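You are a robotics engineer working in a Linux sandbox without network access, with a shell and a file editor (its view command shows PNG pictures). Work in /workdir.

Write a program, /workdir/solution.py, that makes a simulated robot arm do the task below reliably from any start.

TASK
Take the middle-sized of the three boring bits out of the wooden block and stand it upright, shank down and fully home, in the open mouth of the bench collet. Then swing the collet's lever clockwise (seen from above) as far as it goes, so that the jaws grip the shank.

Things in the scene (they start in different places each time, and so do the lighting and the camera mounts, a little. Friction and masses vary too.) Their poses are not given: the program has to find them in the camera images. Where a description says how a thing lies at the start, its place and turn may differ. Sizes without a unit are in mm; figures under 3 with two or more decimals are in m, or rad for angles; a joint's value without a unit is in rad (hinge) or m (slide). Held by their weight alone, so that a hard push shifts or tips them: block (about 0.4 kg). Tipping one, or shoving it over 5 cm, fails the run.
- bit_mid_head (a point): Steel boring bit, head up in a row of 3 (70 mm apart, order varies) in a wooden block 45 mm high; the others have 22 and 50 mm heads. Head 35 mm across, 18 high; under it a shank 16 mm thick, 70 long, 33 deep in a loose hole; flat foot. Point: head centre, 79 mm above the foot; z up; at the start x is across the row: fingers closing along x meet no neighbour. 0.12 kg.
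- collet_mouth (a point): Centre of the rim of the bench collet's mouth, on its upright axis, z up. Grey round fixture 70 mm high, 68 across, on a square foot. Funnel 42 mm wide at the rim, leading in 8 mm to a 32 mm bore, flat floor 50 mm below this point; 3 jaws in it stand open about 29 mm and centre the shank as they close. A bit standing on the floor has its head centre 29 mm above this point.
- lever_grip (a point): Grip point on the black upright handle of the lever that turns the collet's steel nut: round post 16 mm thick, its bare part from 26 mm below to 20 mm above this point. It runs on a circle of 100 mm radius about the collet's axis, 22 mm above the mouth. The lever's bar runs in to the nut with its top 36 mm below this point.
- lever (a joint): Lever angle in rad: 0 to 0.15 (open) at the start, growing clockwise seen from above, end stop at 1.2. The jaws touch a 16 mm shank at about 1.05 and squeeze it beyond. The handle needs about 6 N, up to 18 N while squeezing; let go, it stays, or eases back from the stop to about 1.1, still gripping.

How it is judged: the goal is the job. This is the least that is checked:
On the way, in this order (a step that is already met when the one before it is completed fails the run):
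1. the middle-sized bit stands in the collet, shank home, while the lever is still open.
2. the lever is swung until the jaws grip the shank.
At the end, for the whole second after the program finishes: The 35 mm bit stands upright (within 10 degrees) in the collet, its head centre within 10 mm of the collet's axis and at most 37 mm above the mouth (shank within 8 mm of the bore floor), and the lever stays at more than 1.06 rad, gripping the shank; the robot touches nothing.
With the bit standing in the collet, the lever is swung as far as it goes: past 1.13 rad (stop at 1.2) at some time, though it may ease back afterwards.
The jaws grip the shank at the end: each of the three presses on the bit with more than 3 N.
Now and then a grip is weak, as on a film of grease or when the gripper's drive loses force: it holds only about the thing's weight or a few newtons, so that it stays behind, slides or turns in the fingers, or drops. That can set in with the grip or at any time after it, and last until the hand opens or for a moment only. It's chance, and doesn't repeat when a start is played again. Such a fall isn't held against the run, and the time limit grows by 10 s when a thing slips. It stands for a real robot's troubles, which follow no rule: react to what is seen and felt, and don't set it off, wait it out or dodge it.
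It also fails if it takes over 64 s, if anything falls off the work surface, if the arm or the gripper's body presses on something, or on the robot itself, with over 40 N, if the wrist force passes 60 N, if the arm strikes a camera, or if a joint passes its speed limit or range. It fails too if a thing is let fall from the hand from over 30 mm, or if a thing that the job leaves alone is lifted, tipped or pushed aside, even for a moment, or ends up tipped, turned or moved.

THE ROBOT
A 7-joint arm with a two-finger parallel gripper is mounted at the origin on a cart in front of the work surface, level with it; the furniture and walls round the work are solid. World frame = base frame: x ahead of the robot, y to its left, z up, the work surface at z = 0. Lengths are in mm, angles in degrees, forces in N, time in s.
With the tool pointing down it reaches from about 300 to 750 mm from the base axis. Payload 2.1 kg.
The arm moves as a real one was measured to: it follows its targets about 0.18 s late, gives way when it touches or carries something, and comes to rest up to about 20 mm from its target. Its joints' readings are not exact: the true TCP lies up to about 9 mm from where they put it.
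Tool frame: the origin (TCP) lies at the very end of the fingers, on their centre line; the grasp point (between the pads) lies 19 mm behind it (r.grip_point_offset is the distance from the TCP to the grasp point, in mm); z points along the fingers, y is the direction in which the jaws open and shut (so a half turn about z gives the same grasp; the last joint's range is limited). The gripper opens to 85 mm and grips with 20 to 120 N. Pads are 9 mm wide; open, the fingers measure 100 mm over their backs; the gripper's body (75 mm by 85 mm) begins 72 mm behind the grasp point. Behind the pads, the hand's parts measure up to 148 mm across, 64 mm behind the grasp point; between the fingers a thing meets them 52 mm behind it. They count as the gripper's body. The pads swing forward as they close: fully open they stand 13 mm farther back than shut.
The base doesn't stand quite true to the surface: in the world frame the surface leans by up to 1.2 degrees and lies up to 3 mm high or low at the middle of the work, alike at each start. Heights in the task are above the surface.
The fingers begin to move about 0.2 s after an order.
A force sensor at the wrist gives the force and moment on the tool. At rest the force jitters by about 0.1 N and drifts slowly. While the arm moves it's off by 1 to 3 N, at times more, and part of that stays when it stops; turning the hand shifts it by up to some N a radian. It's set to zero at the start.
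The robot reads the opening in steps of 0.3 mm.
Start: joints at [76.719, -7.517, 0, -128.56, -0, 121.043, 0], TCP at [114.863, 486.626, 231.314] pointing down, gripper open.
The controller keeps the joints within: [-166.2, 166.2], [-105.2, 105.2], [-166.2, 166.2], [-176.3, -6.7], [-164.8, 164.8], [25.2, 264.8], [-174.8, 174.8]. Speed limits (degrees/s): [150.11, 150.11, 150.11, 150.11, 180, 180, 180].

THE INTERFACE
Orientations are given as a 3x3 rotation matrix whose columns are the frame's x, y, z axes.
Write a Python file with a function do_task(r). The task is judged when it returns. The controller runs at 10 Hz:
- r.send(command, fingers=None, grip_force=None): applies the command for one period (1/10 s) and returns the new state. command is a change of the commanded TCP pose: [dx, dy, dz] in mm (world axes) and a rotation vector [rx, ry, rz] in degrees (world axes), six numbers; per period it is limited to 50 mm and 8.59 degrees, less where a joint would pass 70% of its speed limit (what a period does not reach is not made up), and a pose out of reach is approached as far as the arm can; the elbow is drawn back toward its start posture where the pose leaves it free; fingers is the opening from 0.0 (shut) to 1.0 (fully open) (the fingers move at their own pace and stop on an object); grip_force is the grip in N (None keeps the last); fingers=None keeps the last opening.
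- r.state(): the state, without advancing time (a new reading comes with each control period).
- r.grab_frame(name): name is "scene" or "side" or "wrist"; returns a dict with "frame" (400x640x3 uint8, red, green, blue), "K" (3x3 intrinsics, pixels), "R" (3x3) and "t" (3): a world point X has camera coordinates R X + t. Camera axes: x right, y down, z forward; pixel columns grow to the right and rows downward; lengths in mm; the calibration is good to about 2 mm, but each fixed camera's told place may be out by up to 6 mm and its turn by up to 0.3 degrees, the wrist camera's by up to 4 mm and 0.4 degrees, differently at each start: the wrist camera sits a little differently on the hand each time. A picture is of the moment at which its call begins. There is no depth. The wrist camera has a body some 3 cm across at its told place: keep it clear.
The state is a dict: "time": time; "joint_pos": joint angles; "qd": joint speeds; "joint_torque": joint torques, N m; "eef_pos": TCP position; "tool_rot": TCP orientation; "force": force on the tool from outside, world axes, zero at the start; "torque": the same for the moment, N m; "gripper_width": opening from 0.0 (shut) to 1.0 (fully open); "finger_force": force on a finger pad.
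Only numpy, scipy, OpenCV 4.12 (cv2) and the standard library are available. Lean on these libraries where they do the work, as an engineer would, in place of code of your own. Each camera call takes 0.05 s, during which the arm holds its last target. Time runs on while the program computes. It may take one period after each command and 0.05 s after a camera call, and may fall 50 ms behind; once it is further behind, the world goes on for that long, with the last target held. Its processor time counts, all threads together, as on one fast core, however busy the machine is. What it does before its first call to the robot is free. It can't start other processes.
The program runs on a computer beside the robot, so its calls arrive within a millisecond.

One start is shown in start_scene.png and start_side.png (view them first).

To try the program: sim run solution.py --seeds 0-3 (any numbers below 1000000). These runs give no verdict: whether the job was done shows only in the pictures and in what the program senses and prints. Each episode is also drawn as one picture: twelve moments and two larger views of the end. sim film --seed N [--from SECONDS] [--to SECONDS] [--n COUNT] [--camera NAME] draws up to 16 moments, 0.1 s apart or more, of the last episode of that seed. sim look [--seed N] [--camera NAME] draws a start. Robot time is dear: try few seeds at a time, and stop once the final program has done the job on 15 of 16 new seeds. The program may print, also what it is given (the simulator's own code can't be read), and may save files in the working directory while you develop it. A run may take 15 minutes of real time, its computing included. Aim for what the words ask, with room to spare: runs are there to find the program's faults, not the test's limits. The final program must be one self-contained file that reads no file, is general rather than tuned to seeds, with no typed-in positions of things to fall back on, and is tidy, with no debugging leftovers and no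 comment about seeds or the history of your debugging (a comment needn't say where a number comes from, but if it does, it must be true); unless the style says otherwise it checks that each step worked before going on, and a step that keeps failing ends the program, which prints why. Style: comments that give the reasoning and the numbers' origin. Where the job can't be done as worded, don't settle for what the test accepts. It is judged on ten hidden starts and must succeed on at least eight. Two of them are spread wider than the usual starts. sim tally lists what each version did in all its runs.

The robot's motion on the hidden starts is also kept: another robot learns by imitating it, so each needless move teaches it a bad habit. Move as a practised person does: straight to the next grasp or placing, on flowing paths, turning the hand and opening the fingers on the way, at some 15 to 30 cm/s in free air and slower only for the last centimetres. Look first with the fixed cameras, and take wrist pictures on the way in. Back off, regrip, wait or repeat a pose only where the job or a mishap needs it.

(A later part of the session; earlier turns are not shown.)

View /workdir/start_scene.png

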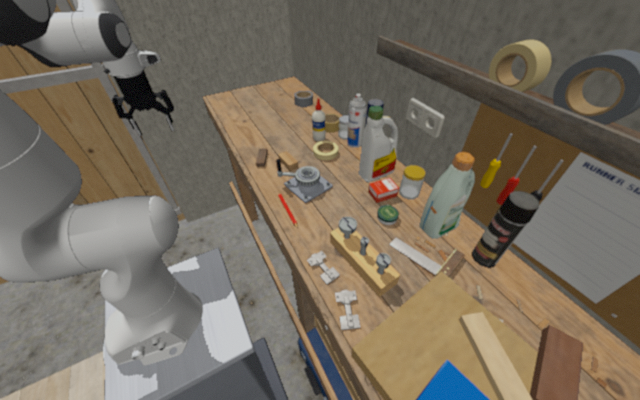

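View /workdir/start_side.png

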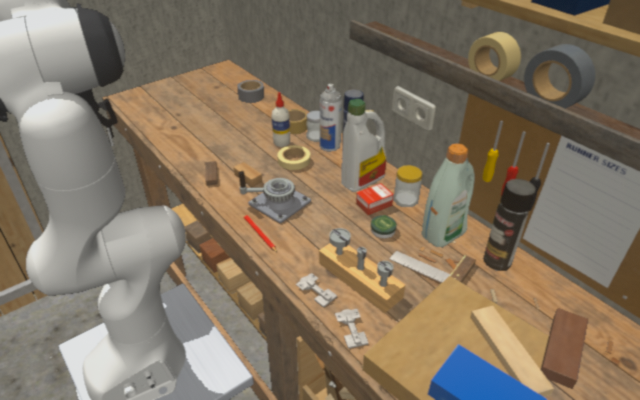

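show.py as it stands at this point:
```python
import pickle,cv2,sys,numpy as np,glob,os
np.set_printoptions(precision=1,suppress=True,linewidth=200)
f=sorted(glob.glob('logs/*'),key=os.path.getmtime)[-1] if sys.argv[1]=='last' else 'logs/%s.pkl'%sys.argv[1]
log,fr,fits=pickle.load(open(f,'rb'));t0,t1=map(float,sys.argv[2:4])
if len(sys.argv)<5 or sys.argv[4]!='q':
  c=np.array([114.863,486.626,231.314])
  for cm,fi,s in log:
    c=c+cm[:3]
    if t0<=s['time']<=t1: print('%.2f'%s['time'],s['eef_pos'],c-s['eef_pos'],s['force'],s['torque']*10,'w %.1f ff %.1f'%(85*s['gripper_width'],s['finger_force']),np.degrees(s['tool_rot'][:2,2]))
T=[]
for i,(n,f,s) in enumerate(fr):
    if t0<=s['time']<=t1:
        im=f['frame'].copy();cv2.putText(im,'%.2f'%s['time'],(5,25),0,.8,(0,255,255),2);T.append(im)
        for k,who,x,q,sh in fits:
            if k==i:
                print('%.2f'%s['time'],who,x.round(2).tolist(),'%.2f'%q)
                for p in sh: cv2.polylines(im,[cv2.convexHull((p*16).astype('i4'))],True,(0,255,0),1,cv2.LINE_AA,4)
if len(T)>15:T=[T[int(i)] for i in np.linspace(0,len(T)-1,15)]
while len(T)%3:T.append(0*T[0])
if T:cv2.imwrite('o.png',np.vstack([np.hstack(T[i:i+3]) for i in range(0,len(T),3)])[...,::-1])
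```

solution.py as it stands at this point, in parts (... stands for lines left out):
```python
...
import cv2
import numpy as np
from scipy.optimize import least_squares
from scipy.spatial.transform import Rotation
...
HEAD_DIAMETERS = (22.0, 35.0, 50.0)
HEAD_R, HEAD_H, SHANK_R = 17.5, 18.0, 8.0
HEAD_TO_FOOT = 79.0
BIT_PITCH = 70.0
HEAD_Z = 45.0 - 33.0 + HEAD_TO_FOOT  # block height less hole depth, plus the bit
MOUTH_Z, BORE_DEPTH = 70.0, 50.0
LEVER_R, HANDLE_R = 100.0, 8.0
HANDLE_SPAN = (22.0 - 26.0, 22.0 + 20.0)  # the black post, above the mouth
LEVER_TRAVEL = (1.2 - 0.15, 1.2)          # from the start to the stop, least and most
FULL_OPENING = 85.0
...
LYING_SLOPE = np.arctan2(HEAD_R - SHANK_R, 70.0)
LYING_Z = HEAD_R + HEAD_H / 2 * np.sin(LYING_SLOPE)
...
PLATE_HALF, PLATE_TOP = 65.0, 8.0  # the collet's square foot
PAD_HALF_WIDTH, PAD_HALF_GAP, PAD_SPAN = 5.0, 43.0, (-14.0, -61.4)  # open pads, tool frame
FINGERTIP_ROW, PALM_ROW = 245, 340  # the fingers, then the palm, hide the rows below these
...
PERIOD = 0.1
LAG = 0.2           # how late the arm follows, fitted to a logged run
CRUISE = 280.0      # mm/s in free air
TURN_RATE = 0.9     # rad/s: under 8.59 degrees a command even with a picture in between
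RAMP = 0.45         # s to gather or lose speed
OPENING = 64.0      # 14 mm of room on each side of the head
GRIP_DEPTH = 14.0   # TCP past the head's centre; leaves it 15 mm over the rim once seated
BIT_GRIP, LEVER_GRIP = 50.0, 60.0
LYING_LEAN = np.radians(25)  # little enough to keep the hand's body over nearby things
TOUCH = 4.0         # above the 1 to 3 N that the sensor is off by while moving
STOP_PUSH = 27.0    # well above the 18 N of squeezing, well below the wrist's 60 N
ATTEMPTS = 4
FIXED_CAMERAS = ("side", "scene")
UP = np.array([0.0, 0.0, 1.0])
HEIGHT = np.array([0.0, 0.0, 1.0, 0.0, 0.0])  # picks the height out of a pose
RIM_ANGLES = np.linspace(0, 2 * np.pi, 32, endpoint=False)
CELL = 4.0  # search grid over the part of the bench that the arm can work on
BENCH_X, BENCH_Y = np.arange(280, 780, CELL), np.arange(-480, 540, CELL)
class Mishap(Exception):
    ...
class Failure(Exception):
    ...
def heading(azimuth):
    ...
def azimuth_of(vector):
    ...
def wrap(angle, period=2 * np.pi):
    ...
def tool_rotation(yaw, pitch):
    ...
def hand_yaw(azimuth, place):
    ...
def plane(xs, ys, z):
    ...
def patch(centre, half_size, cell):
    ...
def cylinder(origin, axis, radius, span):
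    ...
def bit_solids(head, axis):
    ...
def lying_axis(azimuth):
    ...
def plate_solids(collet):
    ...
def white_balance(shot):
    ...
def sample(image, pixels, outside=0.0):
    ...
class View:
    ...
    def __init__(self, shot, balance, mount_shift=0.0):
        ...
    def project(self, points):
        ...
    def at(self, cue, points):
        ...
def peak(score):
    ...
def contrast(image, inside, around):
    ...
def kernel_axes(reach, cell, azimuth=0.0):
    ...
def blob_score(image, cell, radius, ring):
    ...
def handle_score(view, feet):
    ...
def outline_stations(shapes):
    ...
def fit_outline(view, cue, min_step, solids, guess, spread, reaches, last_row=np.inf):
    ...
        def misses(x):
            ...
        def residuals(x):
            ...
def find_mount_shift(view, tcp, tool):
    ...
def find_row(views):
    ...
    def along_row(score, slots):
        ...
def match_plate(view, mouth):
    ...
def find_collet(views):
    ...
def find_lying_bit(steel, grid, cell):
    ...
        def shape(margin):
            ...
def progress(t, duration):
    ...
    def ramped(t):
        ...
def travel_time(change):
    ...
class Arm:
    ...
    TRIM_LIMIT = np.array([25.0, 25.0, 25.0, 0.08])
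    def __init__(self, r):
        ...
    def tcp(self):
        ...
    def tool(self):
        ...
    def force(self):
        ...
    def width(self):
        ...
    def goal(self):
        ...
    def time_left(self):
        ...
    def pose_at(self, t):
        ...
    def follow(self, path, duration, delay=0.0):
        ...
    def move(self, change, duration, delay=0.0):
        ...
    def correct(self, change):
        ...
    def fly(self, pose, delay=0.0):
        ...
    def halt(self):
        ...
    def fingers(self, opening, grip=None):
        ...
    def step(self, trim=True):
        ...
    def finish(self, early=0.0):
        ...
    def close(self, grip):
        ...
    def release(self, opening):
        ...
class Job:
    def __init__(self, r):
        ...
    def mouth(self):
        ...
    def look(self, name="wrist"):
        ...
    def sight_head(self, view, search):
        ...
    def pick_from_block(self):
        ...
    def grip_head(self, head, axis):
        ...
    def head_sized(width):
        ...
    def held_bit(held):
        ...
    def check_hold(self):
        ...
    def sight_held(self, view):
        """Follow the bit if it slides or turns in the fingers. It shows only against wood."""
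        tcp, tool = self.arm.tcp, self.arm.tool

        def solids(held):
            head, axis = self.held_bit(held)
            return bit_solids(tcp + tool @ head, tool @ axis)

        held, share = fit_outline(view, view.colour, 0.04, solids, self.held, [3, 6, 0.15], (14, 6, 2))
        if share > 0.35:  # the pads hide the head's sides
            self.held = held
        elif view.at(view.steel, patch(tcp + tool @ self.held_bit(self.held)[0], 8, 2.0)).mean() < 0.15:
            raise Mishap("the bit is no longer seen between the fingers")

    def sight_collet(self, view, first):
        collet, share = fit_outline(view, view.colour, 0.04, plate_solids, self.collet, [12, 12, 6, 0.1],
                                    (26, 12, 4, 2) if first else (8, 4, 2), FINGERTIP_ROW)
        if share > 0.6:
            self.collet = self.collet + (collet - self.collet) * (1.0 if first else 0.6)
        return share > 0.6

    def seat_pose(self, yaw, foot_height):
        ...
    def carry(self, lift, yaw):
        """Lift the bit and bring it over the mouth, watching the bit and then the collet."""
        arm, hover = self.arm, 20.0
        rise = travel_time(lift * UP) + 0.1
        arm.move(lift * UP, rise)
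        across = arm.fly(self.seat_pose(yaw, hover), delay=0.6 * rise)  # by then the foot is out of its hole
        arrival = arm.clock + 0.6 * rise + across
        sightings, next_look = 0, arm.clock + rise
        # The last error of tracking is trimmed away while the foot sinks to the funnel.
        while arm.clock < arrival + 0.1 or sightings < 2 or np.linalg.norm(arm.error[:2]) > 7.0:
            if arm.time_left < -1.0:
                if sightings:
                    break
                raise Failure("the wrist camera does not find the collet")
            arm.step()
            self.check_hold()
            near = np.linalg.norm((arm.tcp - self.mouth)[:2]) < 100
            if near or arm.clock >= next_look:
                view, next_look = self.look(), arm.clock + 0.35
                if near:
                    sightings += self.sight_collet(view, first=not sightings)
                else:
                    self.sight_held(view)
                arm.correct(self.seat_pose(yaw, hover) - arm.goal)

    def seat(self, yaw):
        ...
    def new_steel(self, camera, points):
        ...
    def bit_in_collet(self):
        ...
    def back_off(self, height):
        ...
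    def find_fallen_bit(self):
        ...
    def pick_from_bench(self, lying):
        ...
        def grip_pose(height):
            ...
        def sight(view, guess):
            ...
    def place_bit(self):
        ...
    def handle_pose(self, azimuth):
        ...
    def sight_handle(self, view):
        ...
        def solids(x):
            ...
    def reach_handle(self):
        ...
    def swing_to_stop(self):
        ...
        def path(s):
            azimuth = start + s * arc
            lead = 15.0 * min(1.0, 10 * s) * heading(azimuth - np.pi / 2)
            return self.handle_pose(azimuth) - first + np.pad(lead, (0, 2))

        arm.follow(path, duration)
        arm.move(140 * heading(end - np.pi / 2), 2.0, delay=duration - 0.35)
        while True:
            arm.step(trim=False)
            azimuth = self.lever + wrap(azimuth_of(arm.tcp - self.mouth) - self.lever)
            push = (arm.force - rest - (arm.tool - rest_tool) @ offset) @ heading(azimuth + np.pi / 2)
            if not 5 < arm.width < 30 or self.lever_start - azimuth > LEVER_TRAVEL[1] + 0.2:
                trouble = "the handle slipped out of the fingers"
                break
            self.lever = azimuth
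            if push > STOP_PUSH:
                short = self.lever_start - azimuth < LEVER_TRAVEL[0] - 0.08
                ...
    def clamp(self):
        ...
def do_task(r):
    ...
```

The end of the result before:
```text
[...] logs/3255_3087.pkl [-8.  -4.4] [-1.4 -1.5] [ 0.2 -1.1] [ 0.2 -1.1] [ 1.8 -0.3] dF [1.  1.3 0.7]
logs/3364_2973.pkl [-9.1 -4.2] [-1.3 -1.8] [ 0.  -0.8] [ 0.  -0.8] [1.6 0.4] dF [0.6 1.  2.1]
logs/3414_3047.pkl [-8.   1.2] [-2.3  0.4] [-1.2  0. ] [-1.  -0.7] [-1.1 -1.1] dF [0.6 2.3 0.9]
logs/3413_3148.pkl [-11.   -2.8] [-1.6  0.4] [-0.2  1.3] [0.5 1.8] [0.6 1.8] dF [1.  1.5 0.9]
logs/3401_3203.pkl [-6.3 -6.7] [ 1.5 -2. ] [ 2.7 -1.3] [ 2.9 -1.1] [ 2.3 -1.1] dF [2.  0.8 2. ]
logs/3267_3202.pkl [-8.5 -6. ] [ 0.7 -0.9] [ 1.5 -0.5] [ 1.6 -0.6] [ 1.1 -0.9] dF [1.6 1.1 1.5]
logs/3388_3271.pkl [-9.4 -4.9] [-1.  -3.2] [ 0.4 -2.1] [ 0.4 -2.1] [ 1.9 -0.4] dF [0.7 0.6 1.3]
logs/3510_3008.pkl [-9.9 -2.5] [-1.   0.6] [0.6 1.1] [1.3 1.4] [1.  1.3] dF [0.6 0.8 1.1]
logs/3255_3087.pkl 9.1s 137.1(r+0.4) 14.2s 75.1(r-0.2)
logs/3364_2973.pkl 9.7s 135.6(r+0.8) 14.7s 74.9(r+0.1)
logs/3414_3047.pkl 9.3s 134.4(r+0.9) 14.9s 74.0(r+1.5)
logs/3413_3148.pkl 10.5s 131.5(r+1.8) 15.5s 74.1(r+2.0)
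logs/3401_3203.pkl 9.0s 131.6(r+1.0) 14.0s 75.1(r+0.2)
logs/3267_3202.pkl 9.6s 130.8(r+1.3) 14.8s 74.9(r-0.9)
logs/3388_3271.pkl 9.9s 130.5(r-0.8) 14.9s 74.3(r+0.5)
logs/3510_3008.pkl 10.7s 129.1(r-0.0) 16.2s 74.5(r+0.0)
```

```bash
cd /workdir; python3 show.py 3364_2973 4.4 9.2 | cut -c1-150 | awk 'NR%2' | head -24; python3 show.py 3510_3008 2.5 8.2 q >/dev/null
```

View /workdir/o.png

```text
4.45 [493.3 -84.5  78.7] [ 3.9 -2.   7.2] [-0.9  1.4 -0.8] [-0.6 -0.1 -0. ] w 32.7 ff 49.9 [-1.2  0.2]
4.65 [493.2 -84.   78.1] [ 4.  -2.5  8.7] [-1.4  1.2 -0.6] [-0.5  0.2 -0.1] w 34.0 ff 15.0 [-1.2  0.5]
4.85 [493.3 -84.3  78.3] [ 3.6 -3.4 29.1] [-1.5  1.4 -1. ] [-0.1  0.3 -0. ] w 34.7 ff 4.0 [-1.2  0.4]
5.05 [495.4 -86.5  93.4] [ 0.8 -1.  57.2] [-1.7  1.6 -2.7] [-0.7  0.5 -0. ] w 32.3 ff 56.8 [-0.9  0.1]
5.25 [497.3 -85.  135.5] [-1.6  0.7 52.4] [ 0.2  0.5 -0. ] [-0.7  0.1 -0. ] w 32.3 ff 56.9 [-0.9  0.4]
5.45 [497.9 -78.3 178. ] [ 4.3 22.1 18.7] [-1.1  0.7  0.7] [-1.8  0.6 -0.1] w 32.3 ff 56.9 [-0.2  1.1]
5.70 [503.7 -40.4 190.8] [18.  48.9  5.1] [-1.   0.  -2.5] [-1.   0.7  0. ] w 32.3 ff 56.9 [0.2 1.1]
5.90 [515.5   9.2 191.1] [24.3 52.   6.4] [-2.7  1.1 -0.6] [-0.9  0.8 -0. ] w 32.3 ff 57.0 [0.2 0.6]
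6.15 [536.8  77.9 191.4] [22.9 51.   6.3] [-1.6  2.5 -1.1] [ 0.1  0.4 -0.1] w 32.3 ff 57.0 [0.1 0.5]
6.35 [552.4 127.8 191.6] [22.6 54.2  7. ] [-1.8  0.8  0.2] [-0.8  0.3 -0.1] w 32.3 ff 57.0 [-0.   0.6]
6.60 [570.8 195.8 191.3] [20.7 43.8 -5.4] [-1.7  1.3  0.1] [ 0.5  0.3 -0.1] w 32.3 ff 57.0 [-0.1  0.7]
6.90 [585.2 242.7 170. ] [16.7 -2.1 -8. ] [-2.4  2.7 -1. ] [ 0.8  0.1 -0.1] w 32.3 ff 57.0 [-0.8  0.6]
7.20 [592.9 238.7 150.6] [12.1  2.4 11.8] [-2.2  1.1 -1.1] [-0.9 -0.3 -0.2] w 32.3 ff 57.0 [-1.8  0.2]
7.50 [598.7 239.6 155.4] [7.5 3.  6.5] [-2.5  1.2 -0.8] [-0.7 -0.3 -0.2] w 32.3 ff 57.0 [-1.2  0.5]
7.70 [598.8 239.7 154.5] [ 7.3  3.6 -5.5] [-2.   1.7 -0.2] [-0.6 -0.1 -0.1] w 32.3 ff 57.0 [-1.2  0.4]
7.90 [599.  240.  143.7] [  8.2   4.4 -15. ] [-2.2  1.7 -0.6] [-0.7  0.  -0.1] w 32.3 ff 57.0 [-1.6  0.3]
8.10 [601.8 242.  122.8] [  5.1   2.6 -14.3] [-2.6  2.  -0.8] [-0.6 -0.2 -0.1] w 32.3 ff 57.0 [-1.6  0.2]
8.30 [603.5 243.3 101. ] [ 2.2  0.8 -6.4] [-2.2  1.2 -1.4] [-0.6 -0.3 -0.1] w 32.3 ff 57.0 [-1.7  0.2]
8.50 [603.  243.3  86.8] [2.8 0.8 0.6] [-2.3  1.5 -1.3] [-0.7 -0.1 -0.1] w 32.3 ff 57.0 [-1.7  0.1]
8.70 [603.4 243.7  83.7] [2.3 0.4 1.8] [-2.7  1.1  1.8] [-1.3  1.7 -0.1] w 32.3 ff 57.2 [-1.6  0.2]
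8.90 [603.4 243.8  83.6] [2.3 0.3 6.9] [-2.3  1.3  0.3] [-0.4 -0.1 -0.1] w 45.5 ff 0.0 [-1.6  0.2]
9.10 [603.2 244.3  83.6] [-1.7  3.3  7.5] [-2.   1.2 -0.7] [-0.5 -0.1 -0.1] w 63.9 ff 0.0 [-1.6  0.2]
5.55 sight_held [1.14, -15.62, -0.02] 0.67
6.45 sight_held [1.18, -15.16, -0.02] 0.52
```

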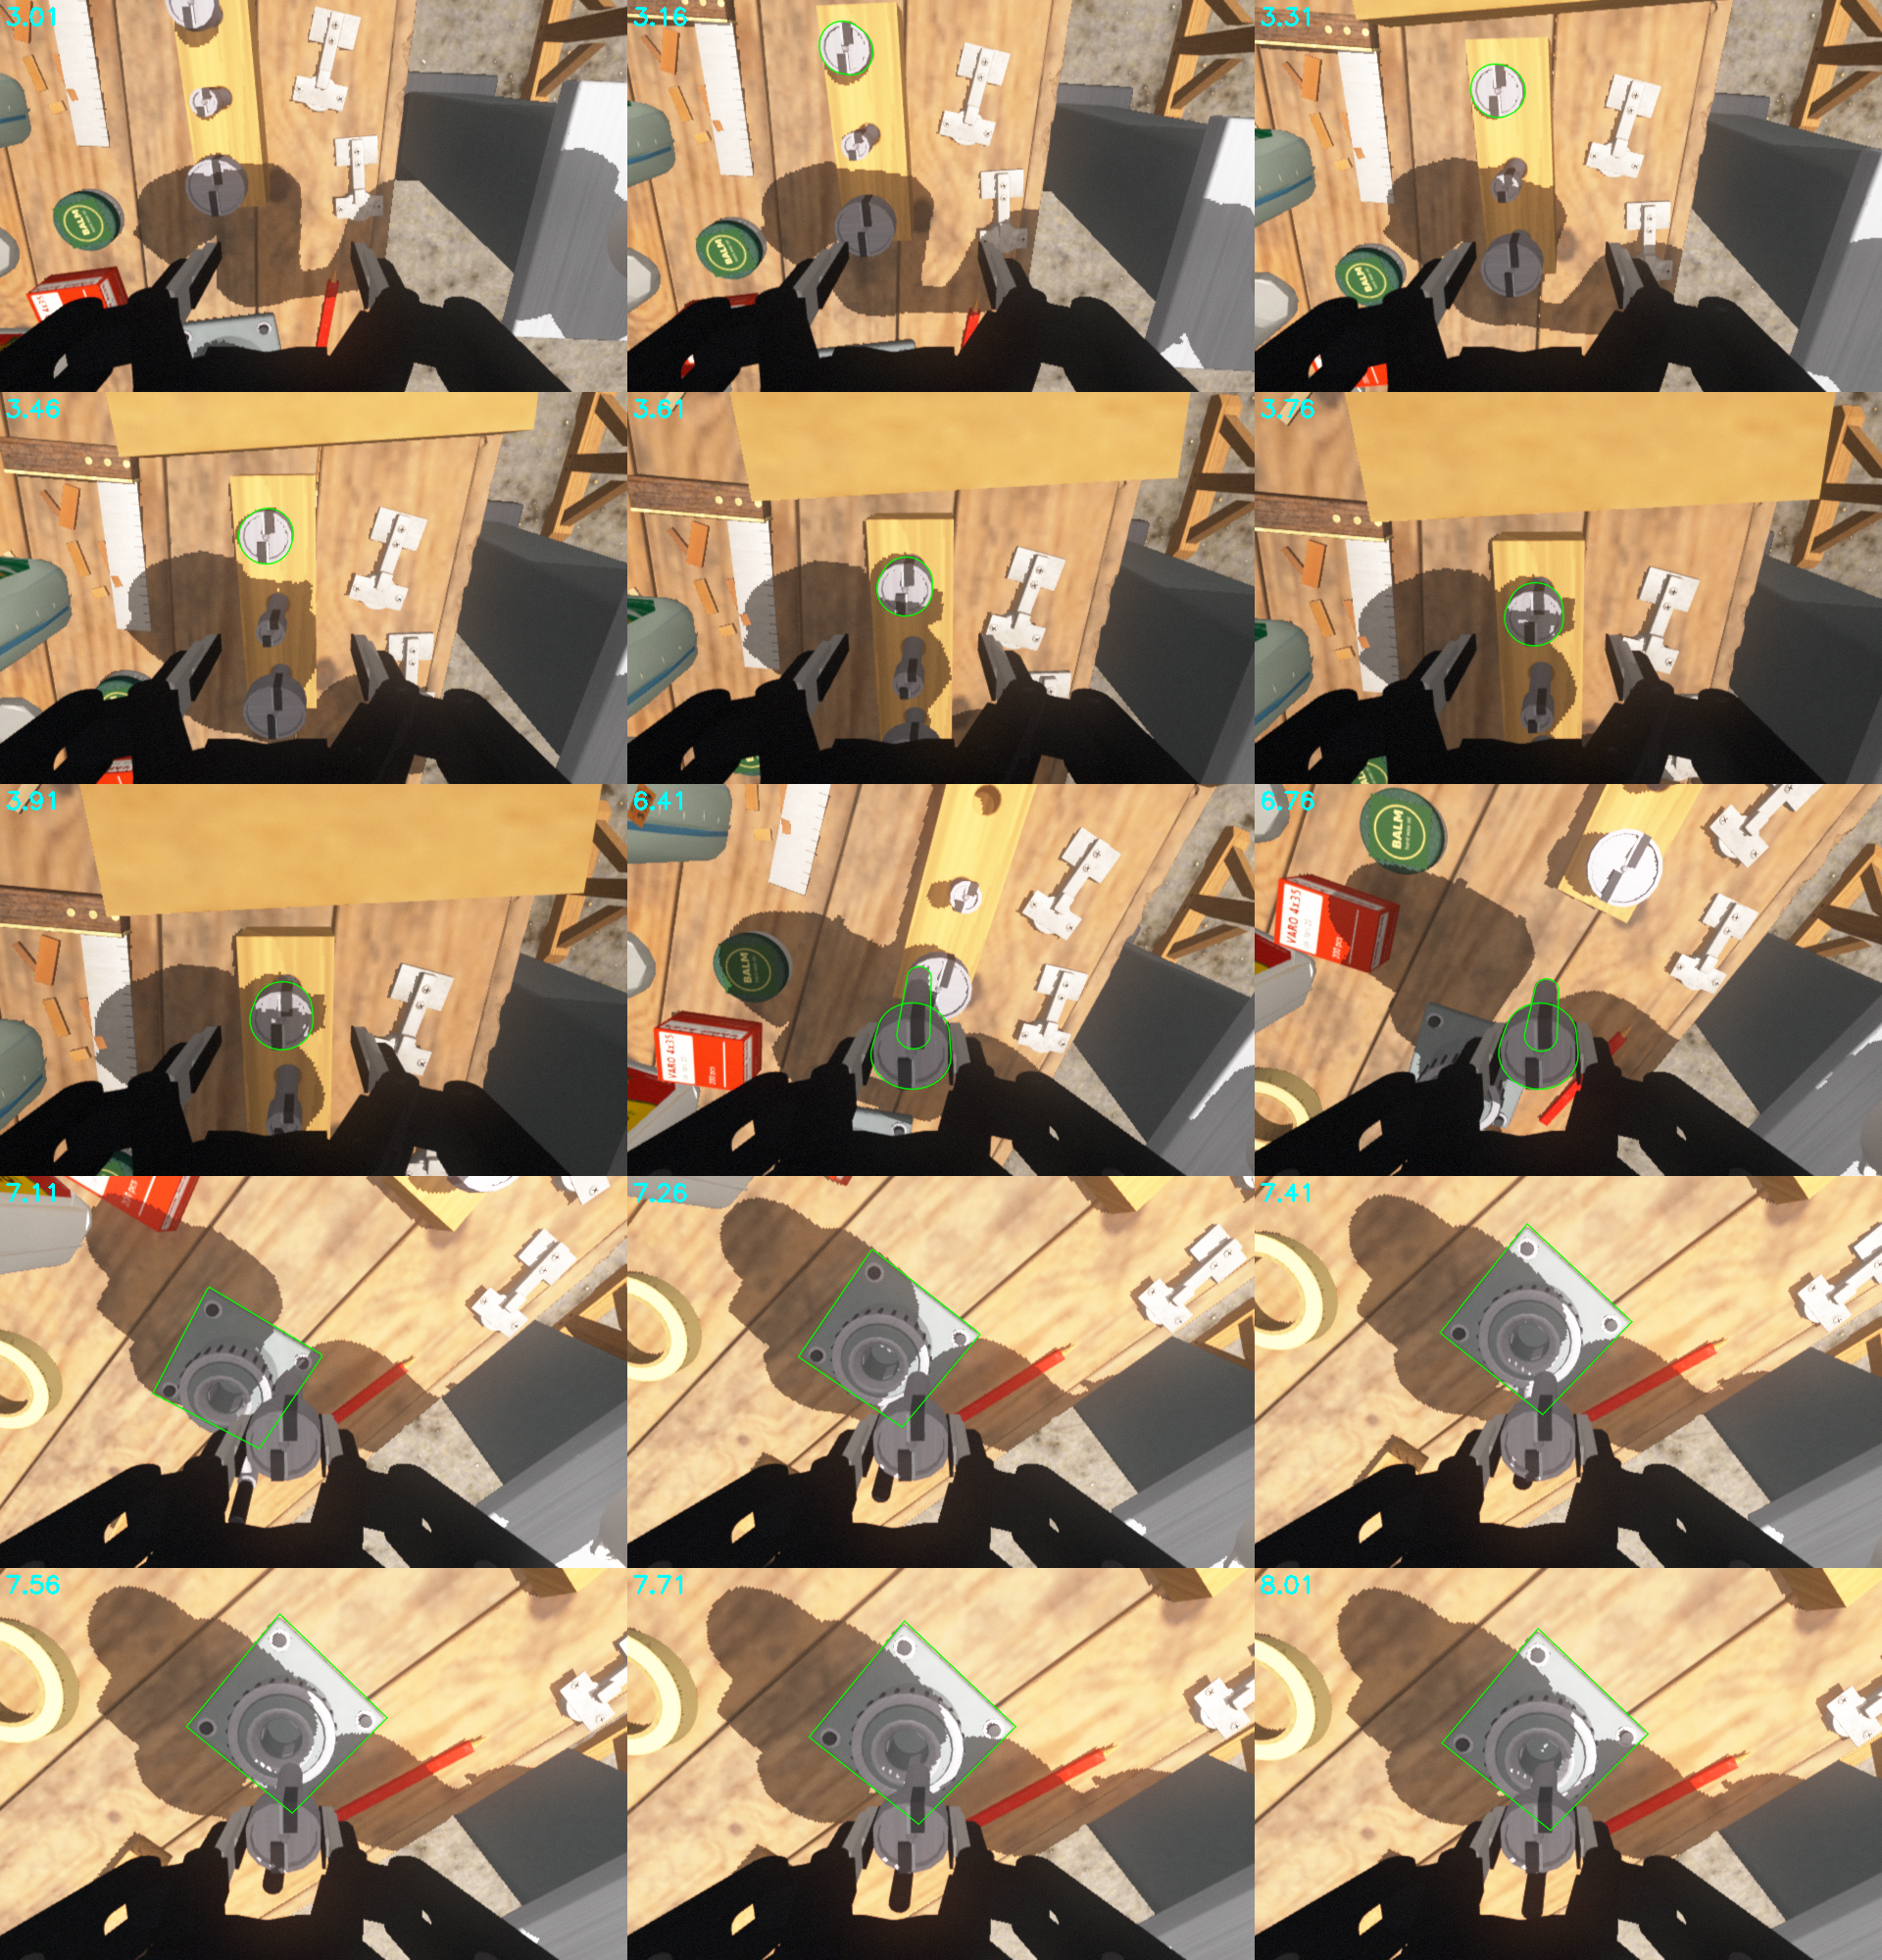

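```bash
cd /workdir; python3 - <<'E'
s=open('solution.py').read()
def rep(a,b):
    global s
    assert s.count(a)==1,a
    s=s.replace(a,b)
rep("""        if share > 0.35:  # the pads hide the head's sides
            self.held = held
""","""        # The pads hide the head's sides, hence the low share; steel beside the foot would mislead.
        head, axis = self.held_bit(held)
        beside = head + HEAD_TO_FOOT * axis + 2 * SHANK_R * heading(np.radians([90.0, 135, 180, 225, 270]))
        if share > 0.35 and view.at(view.steel, (tcp + beside @ tool.T)[None]).max() < 0.5:
            self.held = held
""")
rep("view.colour, 0.04, plate_solids","view.colour, 0.025, plate_solids")
rep("""        if share > 0.6:
            self.collet = self.collet + (collet - self.collet) * (1.0 if first else 0.6)
        return share > 0.6
""","""        if share > 0.5:
            self.collet = self.collet + (collet - self.collet) * (1.0 if first else 0.6)
        return share > 0.5
""")
a=s.index("    def fly(");b=s.index("    def halt")
s=s[:a]+'''    def fly(self, pose, delay=0.0, trail=0.2):
        """Cross over to `pose` and return the crossing's time.

        A rise comes at the start; a descent ends `trail` seconds after the crossing.
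        """
        change = pose - self.goal
        across = travel_time(change * (1 - HEIGHT))
        vertical = RAMP + max(abs(change[2]) / (0.5 * CRUISE), trail)
        self.move(change * (1 - HEIGHT), across, delay)
        self.move(change * HEIGHT, vertical, delay + (max(0.0, across + trail - vertical) if change[2] < 0 else 0.0))
        return across

'''+s[b:]
rep("""        across = arm.fly(self.seat_pose(yaw, hover), delay=0.6 * rise)  # by then the foot is out of its hole
""","""        # The crossing starts when the foot is out of its hole; the descent runs on into `seat`.
        across = arm.fly(self.seat_pose(yaw, hover), delay=0.6 * rise, trail=0.8)
""")
rep("arm.clock < arrival + 0.1 or sightings < 2 or np.linalg.norm(arm.error[:2]) > 7.0","arm.clock < arrival + 0.4 or sightings < 2 or np.linalg.norm(arm.error[:2]) > 9.0")
rep("LEVER_TRAVEL[0] - 0.08","LEVER_TRAVEL[0] - 0.1")
open('solution.py','w').write(s)
E
cat > mk.sh <<'E'
# usage: mk.sh name 'condition on p,w,t' steps opening
cat solution.py trace.txt > dev_$1.py
cat >> dev_$1.py <<F

_m={'n':0,'t':0}
def meddle(s,fingers):
    p=s['eef_pos'];w=85*s['gripper_width'];t=s['time']
    if t<_m['t']: _m['n']=0
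    _m['t']=t
    if fingers==0 and (0<_m['n']<$3 or (_m['n']==0 and ($2))):
        if not _m['n']: print('MEDDLE',t,p)
        _m['n']+=1
        return $4
    return fingers
F
E
bash mk.sh stay "s['finger_force']>30 and w>25" 6 0.44; bash mk.sh drop "25<w<36 and p[2]>175 and p[1]>20" 3 0.46
sim run dev_stay.py --seeds 15| grep -v "drawn"; sim run dev_drop.py --seeds 14| grep -v "drawn"
```

```text
seed 15: ran (20.45 s, 0.15 s of it while the program computed)
  peaks (forces smoothed over 0.04 s; joint_speed as a share of its limit): {'wrist_N': 32.94, 'joint_speed': 0.39}
  printed:
    MEDDLE 5.0 [ 553.89 -187.39   78.37]
    5.10 grip_head  held [ -0.09 -18.78  -0.02] head [ 553.05 -187.99   96.86] err [-0.5 -0.5  4.8]
    5.9 s: the bit slipped out of the fingers
    9.10 grip_head  held [ -0.79 -14.01  -0.01] head [ 552.6  -188.31   96.31] err [ 0.7 -0.9 -0. ]
    11.85 carry   err [ 3.3  4.3 -2.6]
    13.40 seat  below home -1.0 held [ -0.72 -16.76  -0.04] err [-0.7 -1.5 -6.3]
    14.65 reach_handle  lever change -0.078 err [-0.   1.9 -0.1]
    14.65 bit_in_collet True  err [-0.   1.9 -0.1]
    18.20 swing_to_stop  travel 1.095 end-plate 68.4 err [12.9 -5.7  0.9]
    Done: the bit stands in the collet and the lever has been swung to its stop.
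    log 3385_3270 ff [1, 51, 0, 51, 2, 61]
       sight_head [0.7, 0.67, 0.51, 0.81, 0.91, 0.92, 0.92, 1.0, 1.0, 0.99, 0.96, 0.91, 0.91, 0.9, 0.9]
       sight_held [0.57, 0.6, 0.22]
       sight_collet [0.96, 0.97, 0.94, 0.9, 0.89, 0.9, 0.92]
       sight_handle [0.36, 0.84]
       sight []
1 run
seed 14: ran (16.13 s, 0.13 s of it while the program computed)
  peaks (forces smoothed over 0.04 s; joint_speed as a share of its limit): {'wrist_N': 30.97, 'joint_speed': 0.4}
  printed:
    4.93 grip_head  held [ -0.35 -19.06  -0.01] head [ 514.61 -203.74   99.78] err [-0.5 -0.7  5.1]
    MEDDLE 6.7333 [516.23  25.55 190.79]
    7.5 s: the bit slipped out of the fingers
    8.53 bit_in_collet True  err [-3.5 -1.1  4.9]
    10.33 reach_handle  lever change -0.097 err [0.9 0.6 0.5]
    10.33 bit_in_collet True  err [0.9 0.6 0.5]
    13.88 swing_to_stop  travel 1.020 end-plate 69.5 err [ 1.8 -1.1  0.5]
    Done: the bit stands in the collet and the lever has been swung to its stop.
    log 3510_3008 ff [51, 2, 58]
       sight_head [0.98, 1.0, 1.0, 0.92, 0.91, 0.9]
       sight_held [0.54, 0.41, 0.5]
       sight_collet [0.76, 0.78, 0.92]
       sight_handle [1.0, 0.88]
       sight []
1 run
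```

```bash
cd /workdir; python3 show.py 3385_3270 5 9.2 | cut -c1-150 | head -40; python3 show.py 3510_3008 6.6 20 | cut -c1-150 | head -22; ls -t pics | head -2
```

View /workdir/o.png

```text
5.00 [ 553.9 -187.4   78.4] [ 2.4 -2.5 10.6] [-1.1  0.5 -0.6] [-0.6  0.2  0.2] w 32.7 ff 51.3 [-1.1  0.6]
5.10 [ 553.5 -187.5   78.1] [ 2.8 -2.4 10.9] [-1.4  0.  -0.5] [-0.8 -0.2  0.2] w 32.7 ff 51.3 [-1.1  0.7]
5.20 [ 553.2 -187.6   77.5] [ 3.1 -2.3 12.4] [-0.9  0.2 -0.7] [-0.8 -0.   0.2] w 32.7 ff 51.5 [-1.2  0.8]
5.30 [ 553.4 -187.6   78. ] [ 2.9 -2.2 18.6] [-0.8  0.2 -0. ] [-0.7 -0.   0.2] w 37.5 ff 0.0 [-1.2  0.8]
5.40 [ 554.1 -188.    80.5] [ 2.1 -1.9 30. ] [-1.1 -0.1 -0.1] [-0.9  1.4  0.3] w 37.5 ff 0.4 [-1.   0.7]
5.50 [ 556.1 -189.    86.7] [-0.2 -0.8 43.6] [-1.1  0.3 -0.5] [-0.9 -0.1  0.2] w 37.5 ff 0.0 [-0.6  0.4]
5.60 [ 556.9 -189.    98.7] [-2.1 -0.4 53.9] [-0.8 -0.9 -3.2] [-0.8  0.3  0.1] w 37.5 ff 0.0 [-0.4  0.3]
5.70 [ 557.2 -188.1  117.4] [-3.3 -1.  56.3] [-0.7 -0.1 -0.5] [-0.6  0.   0.2] w 37.5 ff 0.0 [-0.4  0.4]
5.80 [ 557.3 -187.1  140.9] [-5.   0.5 48.4] [-1.   0.2  0.6] [-0.7 -0.1  0.2] w 37.5 ff 0.0 [-0.2  0.5]
5.90 [ 556.5 -185.8  164.2] [-8.2  8.8 32.8] [-0.8  0.5  0.1] [-1.  -0.2  0.1] w 24.0 ff 0.0 [0.  0.7]
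6.00 [ 554.5 -182.   182. ] [-6.6  4.6 14.2] [-2.6  1.4  0.8] [-1.   0.2  0.2] w 9.0 ff 0.0 [0.2 0.9]
6.10 [ 553.8 -177.4  192.1] [-5.9 -0.1  4.1] [-1.7  0.6  0.9] [-0.3  0.3  0.2] w 0.0 ff 0.0 [0.4 1. ]
6.20 [ 554.1 -175.1  194.5] [-6.3 -2.4  1.7] [-1.1  0.6  1.3] [-0.7 -0.2  0.1] w 13.5 ff 0.0 [0.5 1. ]
6.30 [ 553.1 -174.2  193. ] [-5.3 -3.2  3.2] [-1.3  0.3  1. ] [-0.6  0.3  0.2] w 28.5 ff 0.0 [0.3 1. ]
6.40 [ 551.9 -174.3  191.7] [-4.1 -3.1  4.5] [-0.8 -0.2  0.2] [-0.8  0.3  0.2] w 43.4 ff 0.0 [0.2 1.1]
6.50 [ 551.4 -174.6  191.1] [-3.5 -2.8  5.1] [-1.3  0.3  0.3] [-0.9  0.3  0.2] w 58.4 ff 0.0 [0.1 1.1]
6.60 [ 551.2 -174.9  190.9] [-3.4 -2.4  4.4] [-1.   0.3  0.3] [-0.9  0.2  0.1] w 63.9 ff 0.0 [0.1 1.1]
6.70 [ 551.2 -174.8  190.7] [-3.7 -2.4  4.2] [-0.8  0.2  0.6] [-0.9  0.1  0.2] w 63.9 ff 0.0 [0.1 1.1]
6.80 [ 551.  -174.6  190.3] [-3.9 -2.7  4.3] [-1.2  0.5  0.1] [-0.9  0.1  0.1] w 63.9 ff 0.0 [0.  1.1]
6.90 [ 550.7 -174.4  189.9] [-3.9 -3.   4.5] [-1.   0.2  0.8] [-0.8  0.1  0.2] w 63.9 ff 0.0 [-0.   1.1]
7.05 [ 550.2 -174.6  189.3] [-3.4 -5.3  3.1] [-1.1  0.3  0.5] [-0.8  0.1  0.1] w 63.9 ff 0.0 [-0.1  1.2]
7.20 [ 549.2 -175.6  188.6] [ -1.2 -12.1  -6.7] [-0.6 -0.   0.4] [-0.7 -0.   0.2] w 63.9 ff 0.0 [-0.2  1.2]
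7.35 [ 546.4 -180.1  184.8] [  3.1 -12.2 -20.3] [-0.7  0.5  0.8] [-0.8  0.2  0.2] w 63.9 ff 0.0 [-0.5  1.3]
7.50 [ 545.9 -187.4  172.6] [  4.9  -5.4 -24.6] [-1.2  0.2  0.5] [-1.1  0.1  0.2] w 63.9 ff 0.0 [-0.5  1.1]
7.65 [ 546.6 -191.2  153.7] [  5.3  -1.3 -20.8] [-2.  -0.8  0.3] [-1.   0.1  0.2] w 63.9 ff 0.0 [-0.7  0.8]
7.80 [ 547.9 -191.4  135.4] [  5.1  -0.4 -19.8] [-1.2  0.   0.4] [-0.6 -0.1  0.2] w 63.9 ff 0.0 [-1.   0.5]
7.95 [ 549.2 -190.9  119.1] [  4.5  -0.1 -20.1] [-1.1 -0.4 -0.4] [-0.5 -0.2  0.2] w 63.9 ff 0.0 [-1.   0.3]
8.10 [ 549.7 -190.9  102.9] [  4.4   0.4 -13.3] [-2.1  1.   0.4] [-0.5 -0.1  0.2] w 63.9 ff 0.0 [-1.1  0.1]
8.20 [ 549.7 -190.8   93.4] [ 4.8  1.  -5.8] [-1.   0.4  0.7] [-0.5 -0.1  0.2] w 63.9 ff 0.0 [-1.2  0. ]
8.30 [ 549.9 -190.4   86.3] [5.1 1.  1. ] [-1.6  0.3 -0.5] [-0.6 -0.1  0.2] w 63.9 ff 0.0 [-1.3  0. ]
8.40 [ 550.2 -189.6   82.9] [5.2 0.5 4.5] [-1.3 -0.2 -0.2] [-0.5 -0.3  0.2] w 63.9 ff 0.0 [-1.3  0.1]
8.50 [ 550.6 -188.7   82.3] [ 5.3 -0.3  5.3] [-0.9  0.2  0.8] [-0.5 -0.2  0.2] w 63.9 ff 0.0 [-1.3  0.2]
8.60 [ 551.  -188.1   82.2] [ 5.1 -1.   5.4] [-1.3  0.6  0.2] [-0.6 -0.2  0.2] w 63.9 ff 0.0 [-1.2  0.2]
8.70 [ 551.2 -187.7   82.1] [ 5.1 -1.6  5.5] [-1.3  0.2  0.3] [-0.6 -0.2  0.2] w 63.9 ff 0.0 [-1.2  0.3]
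8.80 [ 551.3 -187.5   82. ] [ 5.2 -2.   5.7] [-0.8 -0.   0.4] [-0.6 -0.3  0.2] w 50.7 ff 0.0 [-1.2  0.4]
8.90 [ 551.4 -187.4   81.9] [ 5.1 -2.1  5.8] [-0.4  0.   1. ] [-0.7 -2.3  0.1] w 35.8 ff 0.0 [-1.1  0.5]
9.00 [ 552.  -187.6   82.5] [ 4.6 -1.9  5.2] [-1.5  0.3 -1.3] [-0.5  0.9  0.2] w 32.7 ff 50.6 [-1.   0.5]
9.10 [ 551.9 -187.4   82.3] [ 4.6 -2.   5.4] [-1.5  0.2  1.9] [-1.   1.4  0.3] w 32.7 ff 50.9 [-1.   0.6]
9.20 [ 551.9 -187.5   82.3] [ 4.6 -2.   6.3] [-1.5  0.   3. ] [-1.1  1.9  0.3] w 32.7 ff 51.1 [-1.   0.7]
6.90 sight_head [552.11, -190.88, 97.16] 1.00
6.63 [517.1  -3.4 190.1] [-7.5 51.3 10.6] [ 1.3 -0.6 -2.7] [-2.5 -0.4  0.1] w 32.7 ff 51.2 [-1.6  1.9]
6.73 [516.2  25.6 190.8] [-7.  49.9  9.7] [ 0.6  0.9 -1.2] [-1.5 -1.3  0. ] w 32.7 ff 51.2 [-1.7  1.8]
6.83 [513.8  56.1 190.8] [-4.9 48.   9.5] [-0.4  1.  -4. ] [-1.  -0.7  0. ] w 32.7 ff 51.2 [-1.8  1.7]
6.98 [507.7  97.5 190.9] [ 1.3 48.5  9.6] [-0.8  2.8 -0.6] [-0.4 -0.   0.1] w 38.2 ff 0.0 [-1.9  1.5]
7.08 [504.6 121.4 192.5] [ 5.5 51.1  8. ] [ 0.2 -0.5 -0.8] [-1.7 -0.3  0.2] w 39.3 ff 0.0 [-1.7  1.4]
7.23 [503.  161.8 195.9] [ 9.6 34.6  1.2] [ 0.4  1.7 -0.6] [ 0.1 -0.3  0.1] w 39.3 ff 0.0 [-1.3  1.5]
7.38 [503.5 190.9 194.9] [14.3  7.5 -5.3] [0.4 1.9 0.7] [ 0.3 -0.3  0.1] w 33.0 ff 0.0 [-1.2  1.6]
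7.53 [506.4 200.7 188.4] [12.6 -4.4 -5.2] [0.3 0.9 0.3] [-0.5 -0.8  0. ] w 10.8 ff 0.0 [-1.7  1.5]
7.63 [508.  200.1 182.7] [12.1 -3.1  0.7] [ 0.1  1.5 -0.3] [-1.  -0.9  0.1] w 0.0 ff 0.0 [-2.2  1.4]
7.73 [508.9 198.7 178.2] [11.2 -1.7  5.3] [ 0.7  0.5 -0.8] [-1.2 -0.9  0.1] w 0.0 ff 0.0 [-2.6  1.3]
7.83 [510.  198.2 176.5] [10.1 -1.2  7. ] [ 0.3  0.2 -0.3] [-1.2 -1.   0.1] w 13.2 ff 0.0 [-2.7  1.3]
7.93 [510.7 198.1 176.7] [ 9.4 -1.1  6.8] [0.6 0.4 0.1] [-1.2 -0.8  0.2] w 28.1 ff 0.0 [-2.7  1.3]
8.03 [511.4 198.3 177.3] [ 8.7 -1.3  7. ] [0.7 0.9 0.3] [-1.1 -0.8  0.1] w 43.1 ff 0.0 [-2.6  1.3]
8.13 [511.9 198.3 177.8] [ 8.9 -0.8 11.5] [ 0.6  0.8 -0.1] [-1.2 -0.7  0.2] w 58.0 ff 0.0 [-2.6  1.3]
8.23 [513.2 198.7 179.1] [ 8.3 -0.8 19.7] [ 0.2  0.2 -0.7] [-1.2 -0.6  0.1] w 63.9 ff 0.0 [-2.4  1.4]
8.33 [516.2 199.7 182.7] [ 5.7 -1.7 28.1] [ 0.2  0.1 -0.2] [-1.2 -0.8  0. ] w 63.9 ff 0.0 [-2.1  1.5]
8.43 [518.8 200.5 189.4] [ 2.5 -2.7 31.8] [ 0.4  0.  -0.4] [-1.2 -0.8  0. ] w 63.9 ff 0.0 [-2.1  1.5]
8.53 [520.7 200.9 198.9] [-0.3 -3.5 28. ] [ 0.8 -0.5 -0.3] [-1.  -0.9  0. ] w 63.9 ff 0.0 [-2.1  1.5]
8.68 [521.5 200.7 212.9] [-5.4 -1.2 14.3] [ 1.5 -0.   0.3] [-1.1 -1.   0.1] w 63.9 ff 0.0 [-2.   1.5]
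8.78 [520.5 201.1 217.7] [-15.3   5.4   4.5] [ 0.5 -0.6  0.6] [-1.7 -0.7  0.2] w 63.9 ff 0.0 [-1.9  1.6]
8.88 [517.6 204.6 218.5] [-29.8  14.   -6.4] [ 1.9 -0.6  1.3] [-1.5 -1.7  0. ] w 63.9 ff 0.0 [-1.9  1.5]
8.98 [507.3 211.5 213.6] [-39.8  21.1 -15. ] [ 2.9 -0.3  0.6] [-1.8 -1.6  0.1] w 63.9 ff 0.0 [-2.4  1.3]
film_45_14.png
film_44_15.png
```

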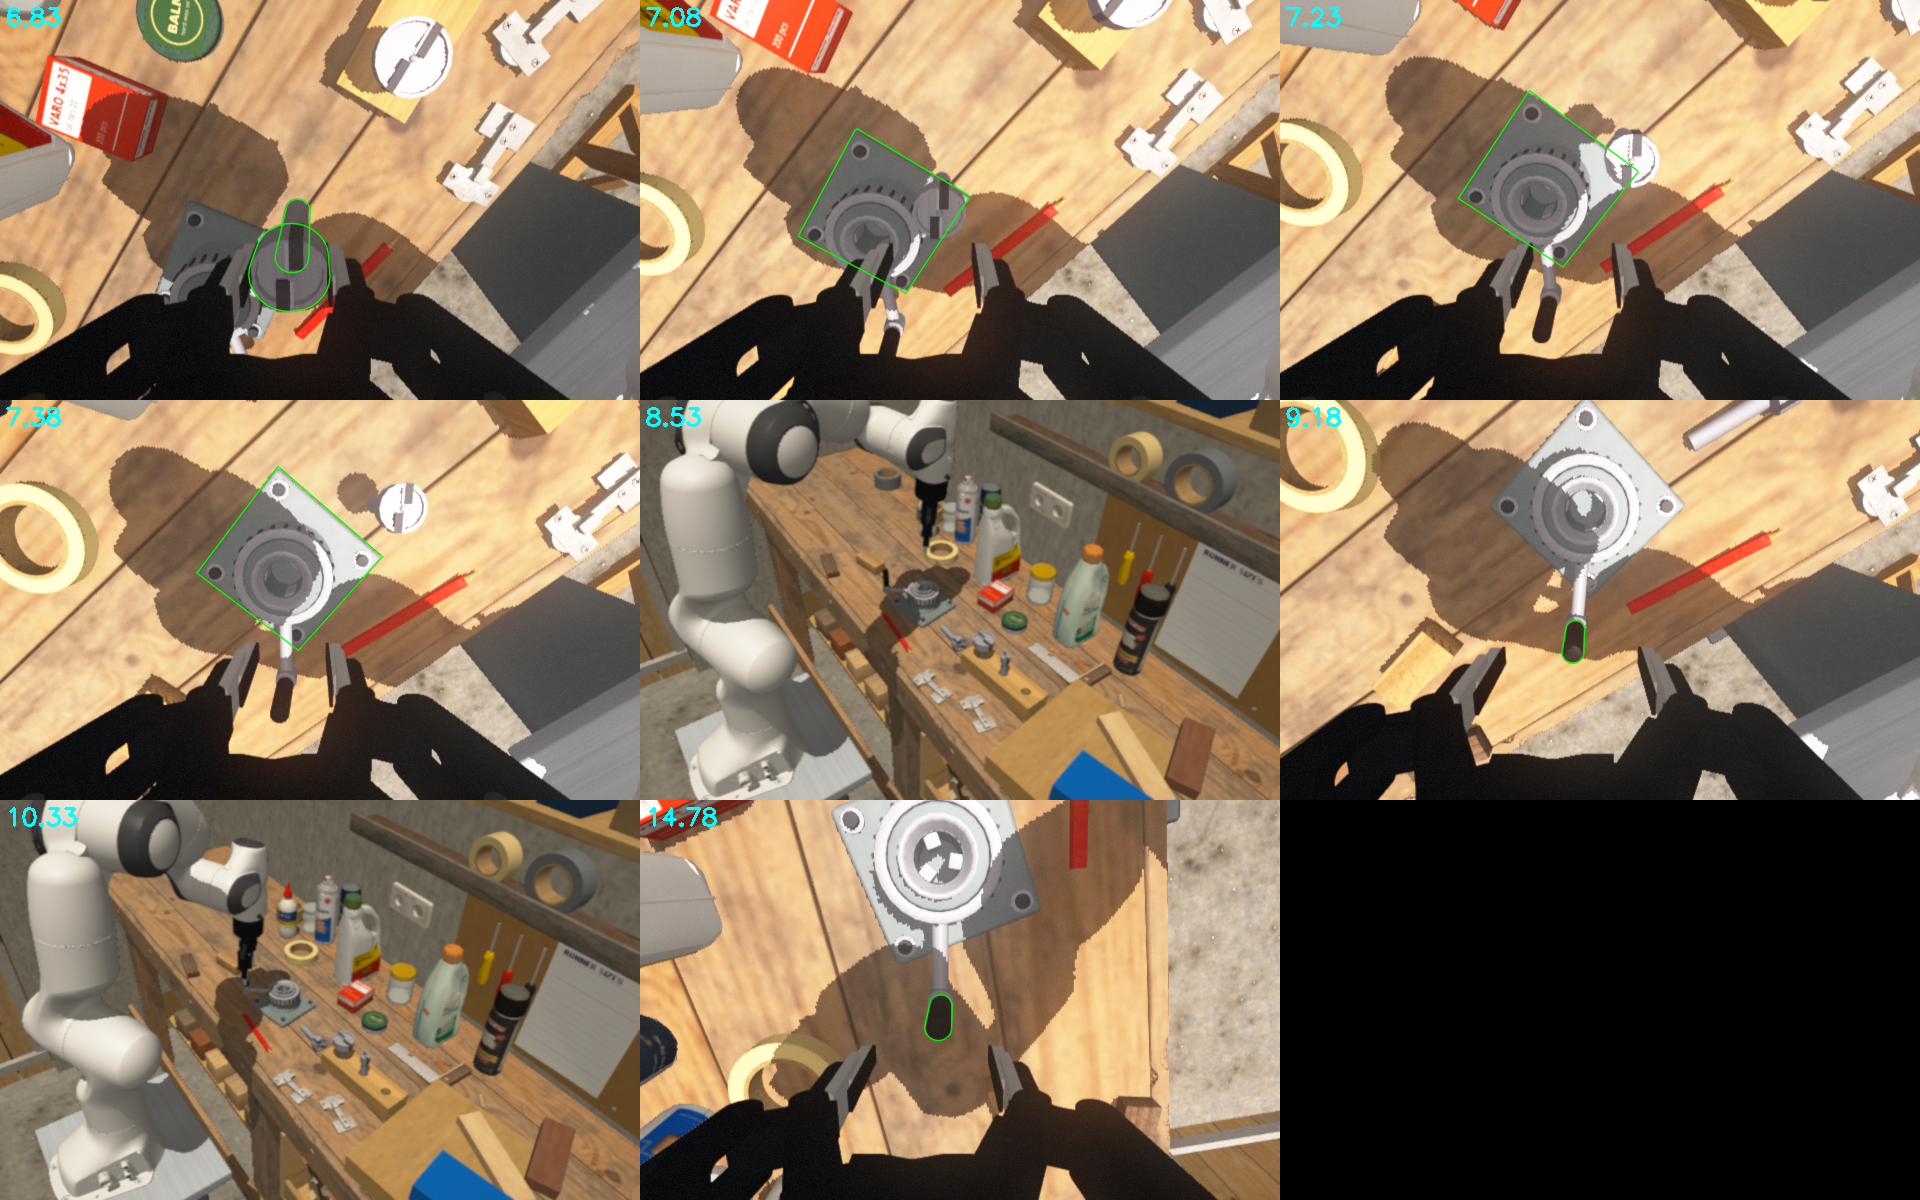

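```bash
cd /workdir; cat > t5.py <<'E'
from solution import *
import pickle,glob,os,sys
np.set_printoptions(precision=2,suppress=True,linewidth=200)
T=[]
for f in sorted(glob.glob('logs/*'),key=os.path.getmtime):
    log,fr,fits=pickle.load(open(f,'rb'));B=[white_balance(fr[k][1]) for k in(0,1)];V=[View(fr[k][1],B[k]) for k in (0,1)]
    cs,_=find_collet(V)
    for n,sh,s in fr[3:]:
        if n=='wrist':continue
        k=FIXED_CAMERAS.index(n);v=View(sh,B[k]);top=patch(cs[k][:3]+38*UP,14,2.)
        a,b=V[k].at(V[k].colour,top),v.at(v.colour,top);w=a>.11
        print(f,n,'%.1f wood %.2f first %.3f now %.3f ratio %.2f'%(s['time'],w.mean(),np.median(a),np.median(b),np.median(b/a)))
        big=patch(cs[k][:3]+38*UP,50,1.);ims=[]
        for vv,ss in((V[k],fr[k][1]),(v,sh)):
            im=cv2.remap(ss['frame'],vv.project(big).astype('f4'),None,1);cv2.rectangle(im,(36,36),(64,64),(0,255,0));ims+=[im,(np.clip(vv.at(vv.colour,big)*1000,0,255)[...,None]*np.ones(3)).astype('u1')]
        T.append(np.hstack(ims))
while len(T)%4:T.append(0*T[0])
cv2.imwrite('o.png',np.vstack([np.hstack(T[i:i+4]) for i in range(0,len(T),4)])[...,::-1])
E
python3 t5.py
```

View /workdir/o.png

```text
logs/3330_2973.pkl side 11.2 wood 0.88 first 0.120 now 0.021 ratio 0.18
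logs/3330_2973.pkl side 12.2 wood 0.88 first 0.120 now 0.021 ratio 0.18
logs/3330_2973.pkl side 12.3 wood 0.88 first 0.120 now 0.021 ratio 0.18
logs/3330_2973.pkl scene 12.3 wood 0.00 first 0.089 now 0.025 ratio 0.29
logs/3330_2973.pkl side 14.4 wood 0.88 first 0.120 now 0.021 ratio 0.18
logs/3330_2973.pkl side 14.5 wood 0.88 first 0.120 now 0.022 ratio 0.19
logs/3330_2973.pkl scene 14.5 wood 0.00 first 0.089 now 0.026 ratio 0.30
logs/3330_2973.pkl side 16.2 wood 0.88 first 0.120 now 0.022 ratio 0.19
logs/3330_2973.pkl side 16.3 wood 0.88 first 0.120 now 0.022 ratio 0.19
logs/3330_2973.pkl scene 16.3 wood 0.00 first 0.089 now 0.025 ratio 0.29
logs/3284_3382.pkl side 10.6 wood 0.89 first 0.121 now 0.015 ratio 0.13
logs/3284_3382.pkl side 15.3 wood 0.89 first 0.121 now 0.015 ratio 0.13
logs/3199_3161.pkl side 10.2 wood 0.98 first 0.151 now 0.023 ratio 0.16
logs/3443_3143.pkl side 11.5 wood 1.00 first 0.129 now 0.019 ratio 0.15
logs/3382_2988.pkl side 10.2 wood 0.92 first 0.138 now 0.017 ratio 0.13
logs/3263_3137.pkl side 10.7 wood 0.98 first 0.121 now 0.020 ratio 0.17
logs/3255_3087.pkl side 9.6 wood 1.00 first 0.133 now 0.015 ratio 0.12
logs/3364_2973.pkl side 10.2 wood 0.62 first 0.121 now 0.019 ratio 0.17
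logs/3414_3047.pkl side 9.8 wood 0.87 first 0.116 now 0.014 ratio 0.12
logs/3413_3148.pkl side 10.9 wood 1.00 first 0.126 now 0.021 ratio 0.17
logs/3401_3203.pkl side 9.4 wood 1.00 first 0.185 now 0.016 ratio 0.09
logs/3267_3202.pkl side 10.0 wood 1.00 first 0.134 now 0.008 ratio 0.06
logs/3388_3271.pkl side 10.3 wood 1.00 first 0.136 now 0.016 ratio 0.12
logs/3385_3270.pkl side 14.7 wood 0.95 first 0.137 now 0.011 ratio 0.08
logs/3510_3008.pkl side 8.5 wood 0.97 first 0.119 now 0.106 ratio 0.89
logs/3510_3008.pkl side 10.3 wood 0.97 first 0.119 now 0.109 ratio 0.91
```

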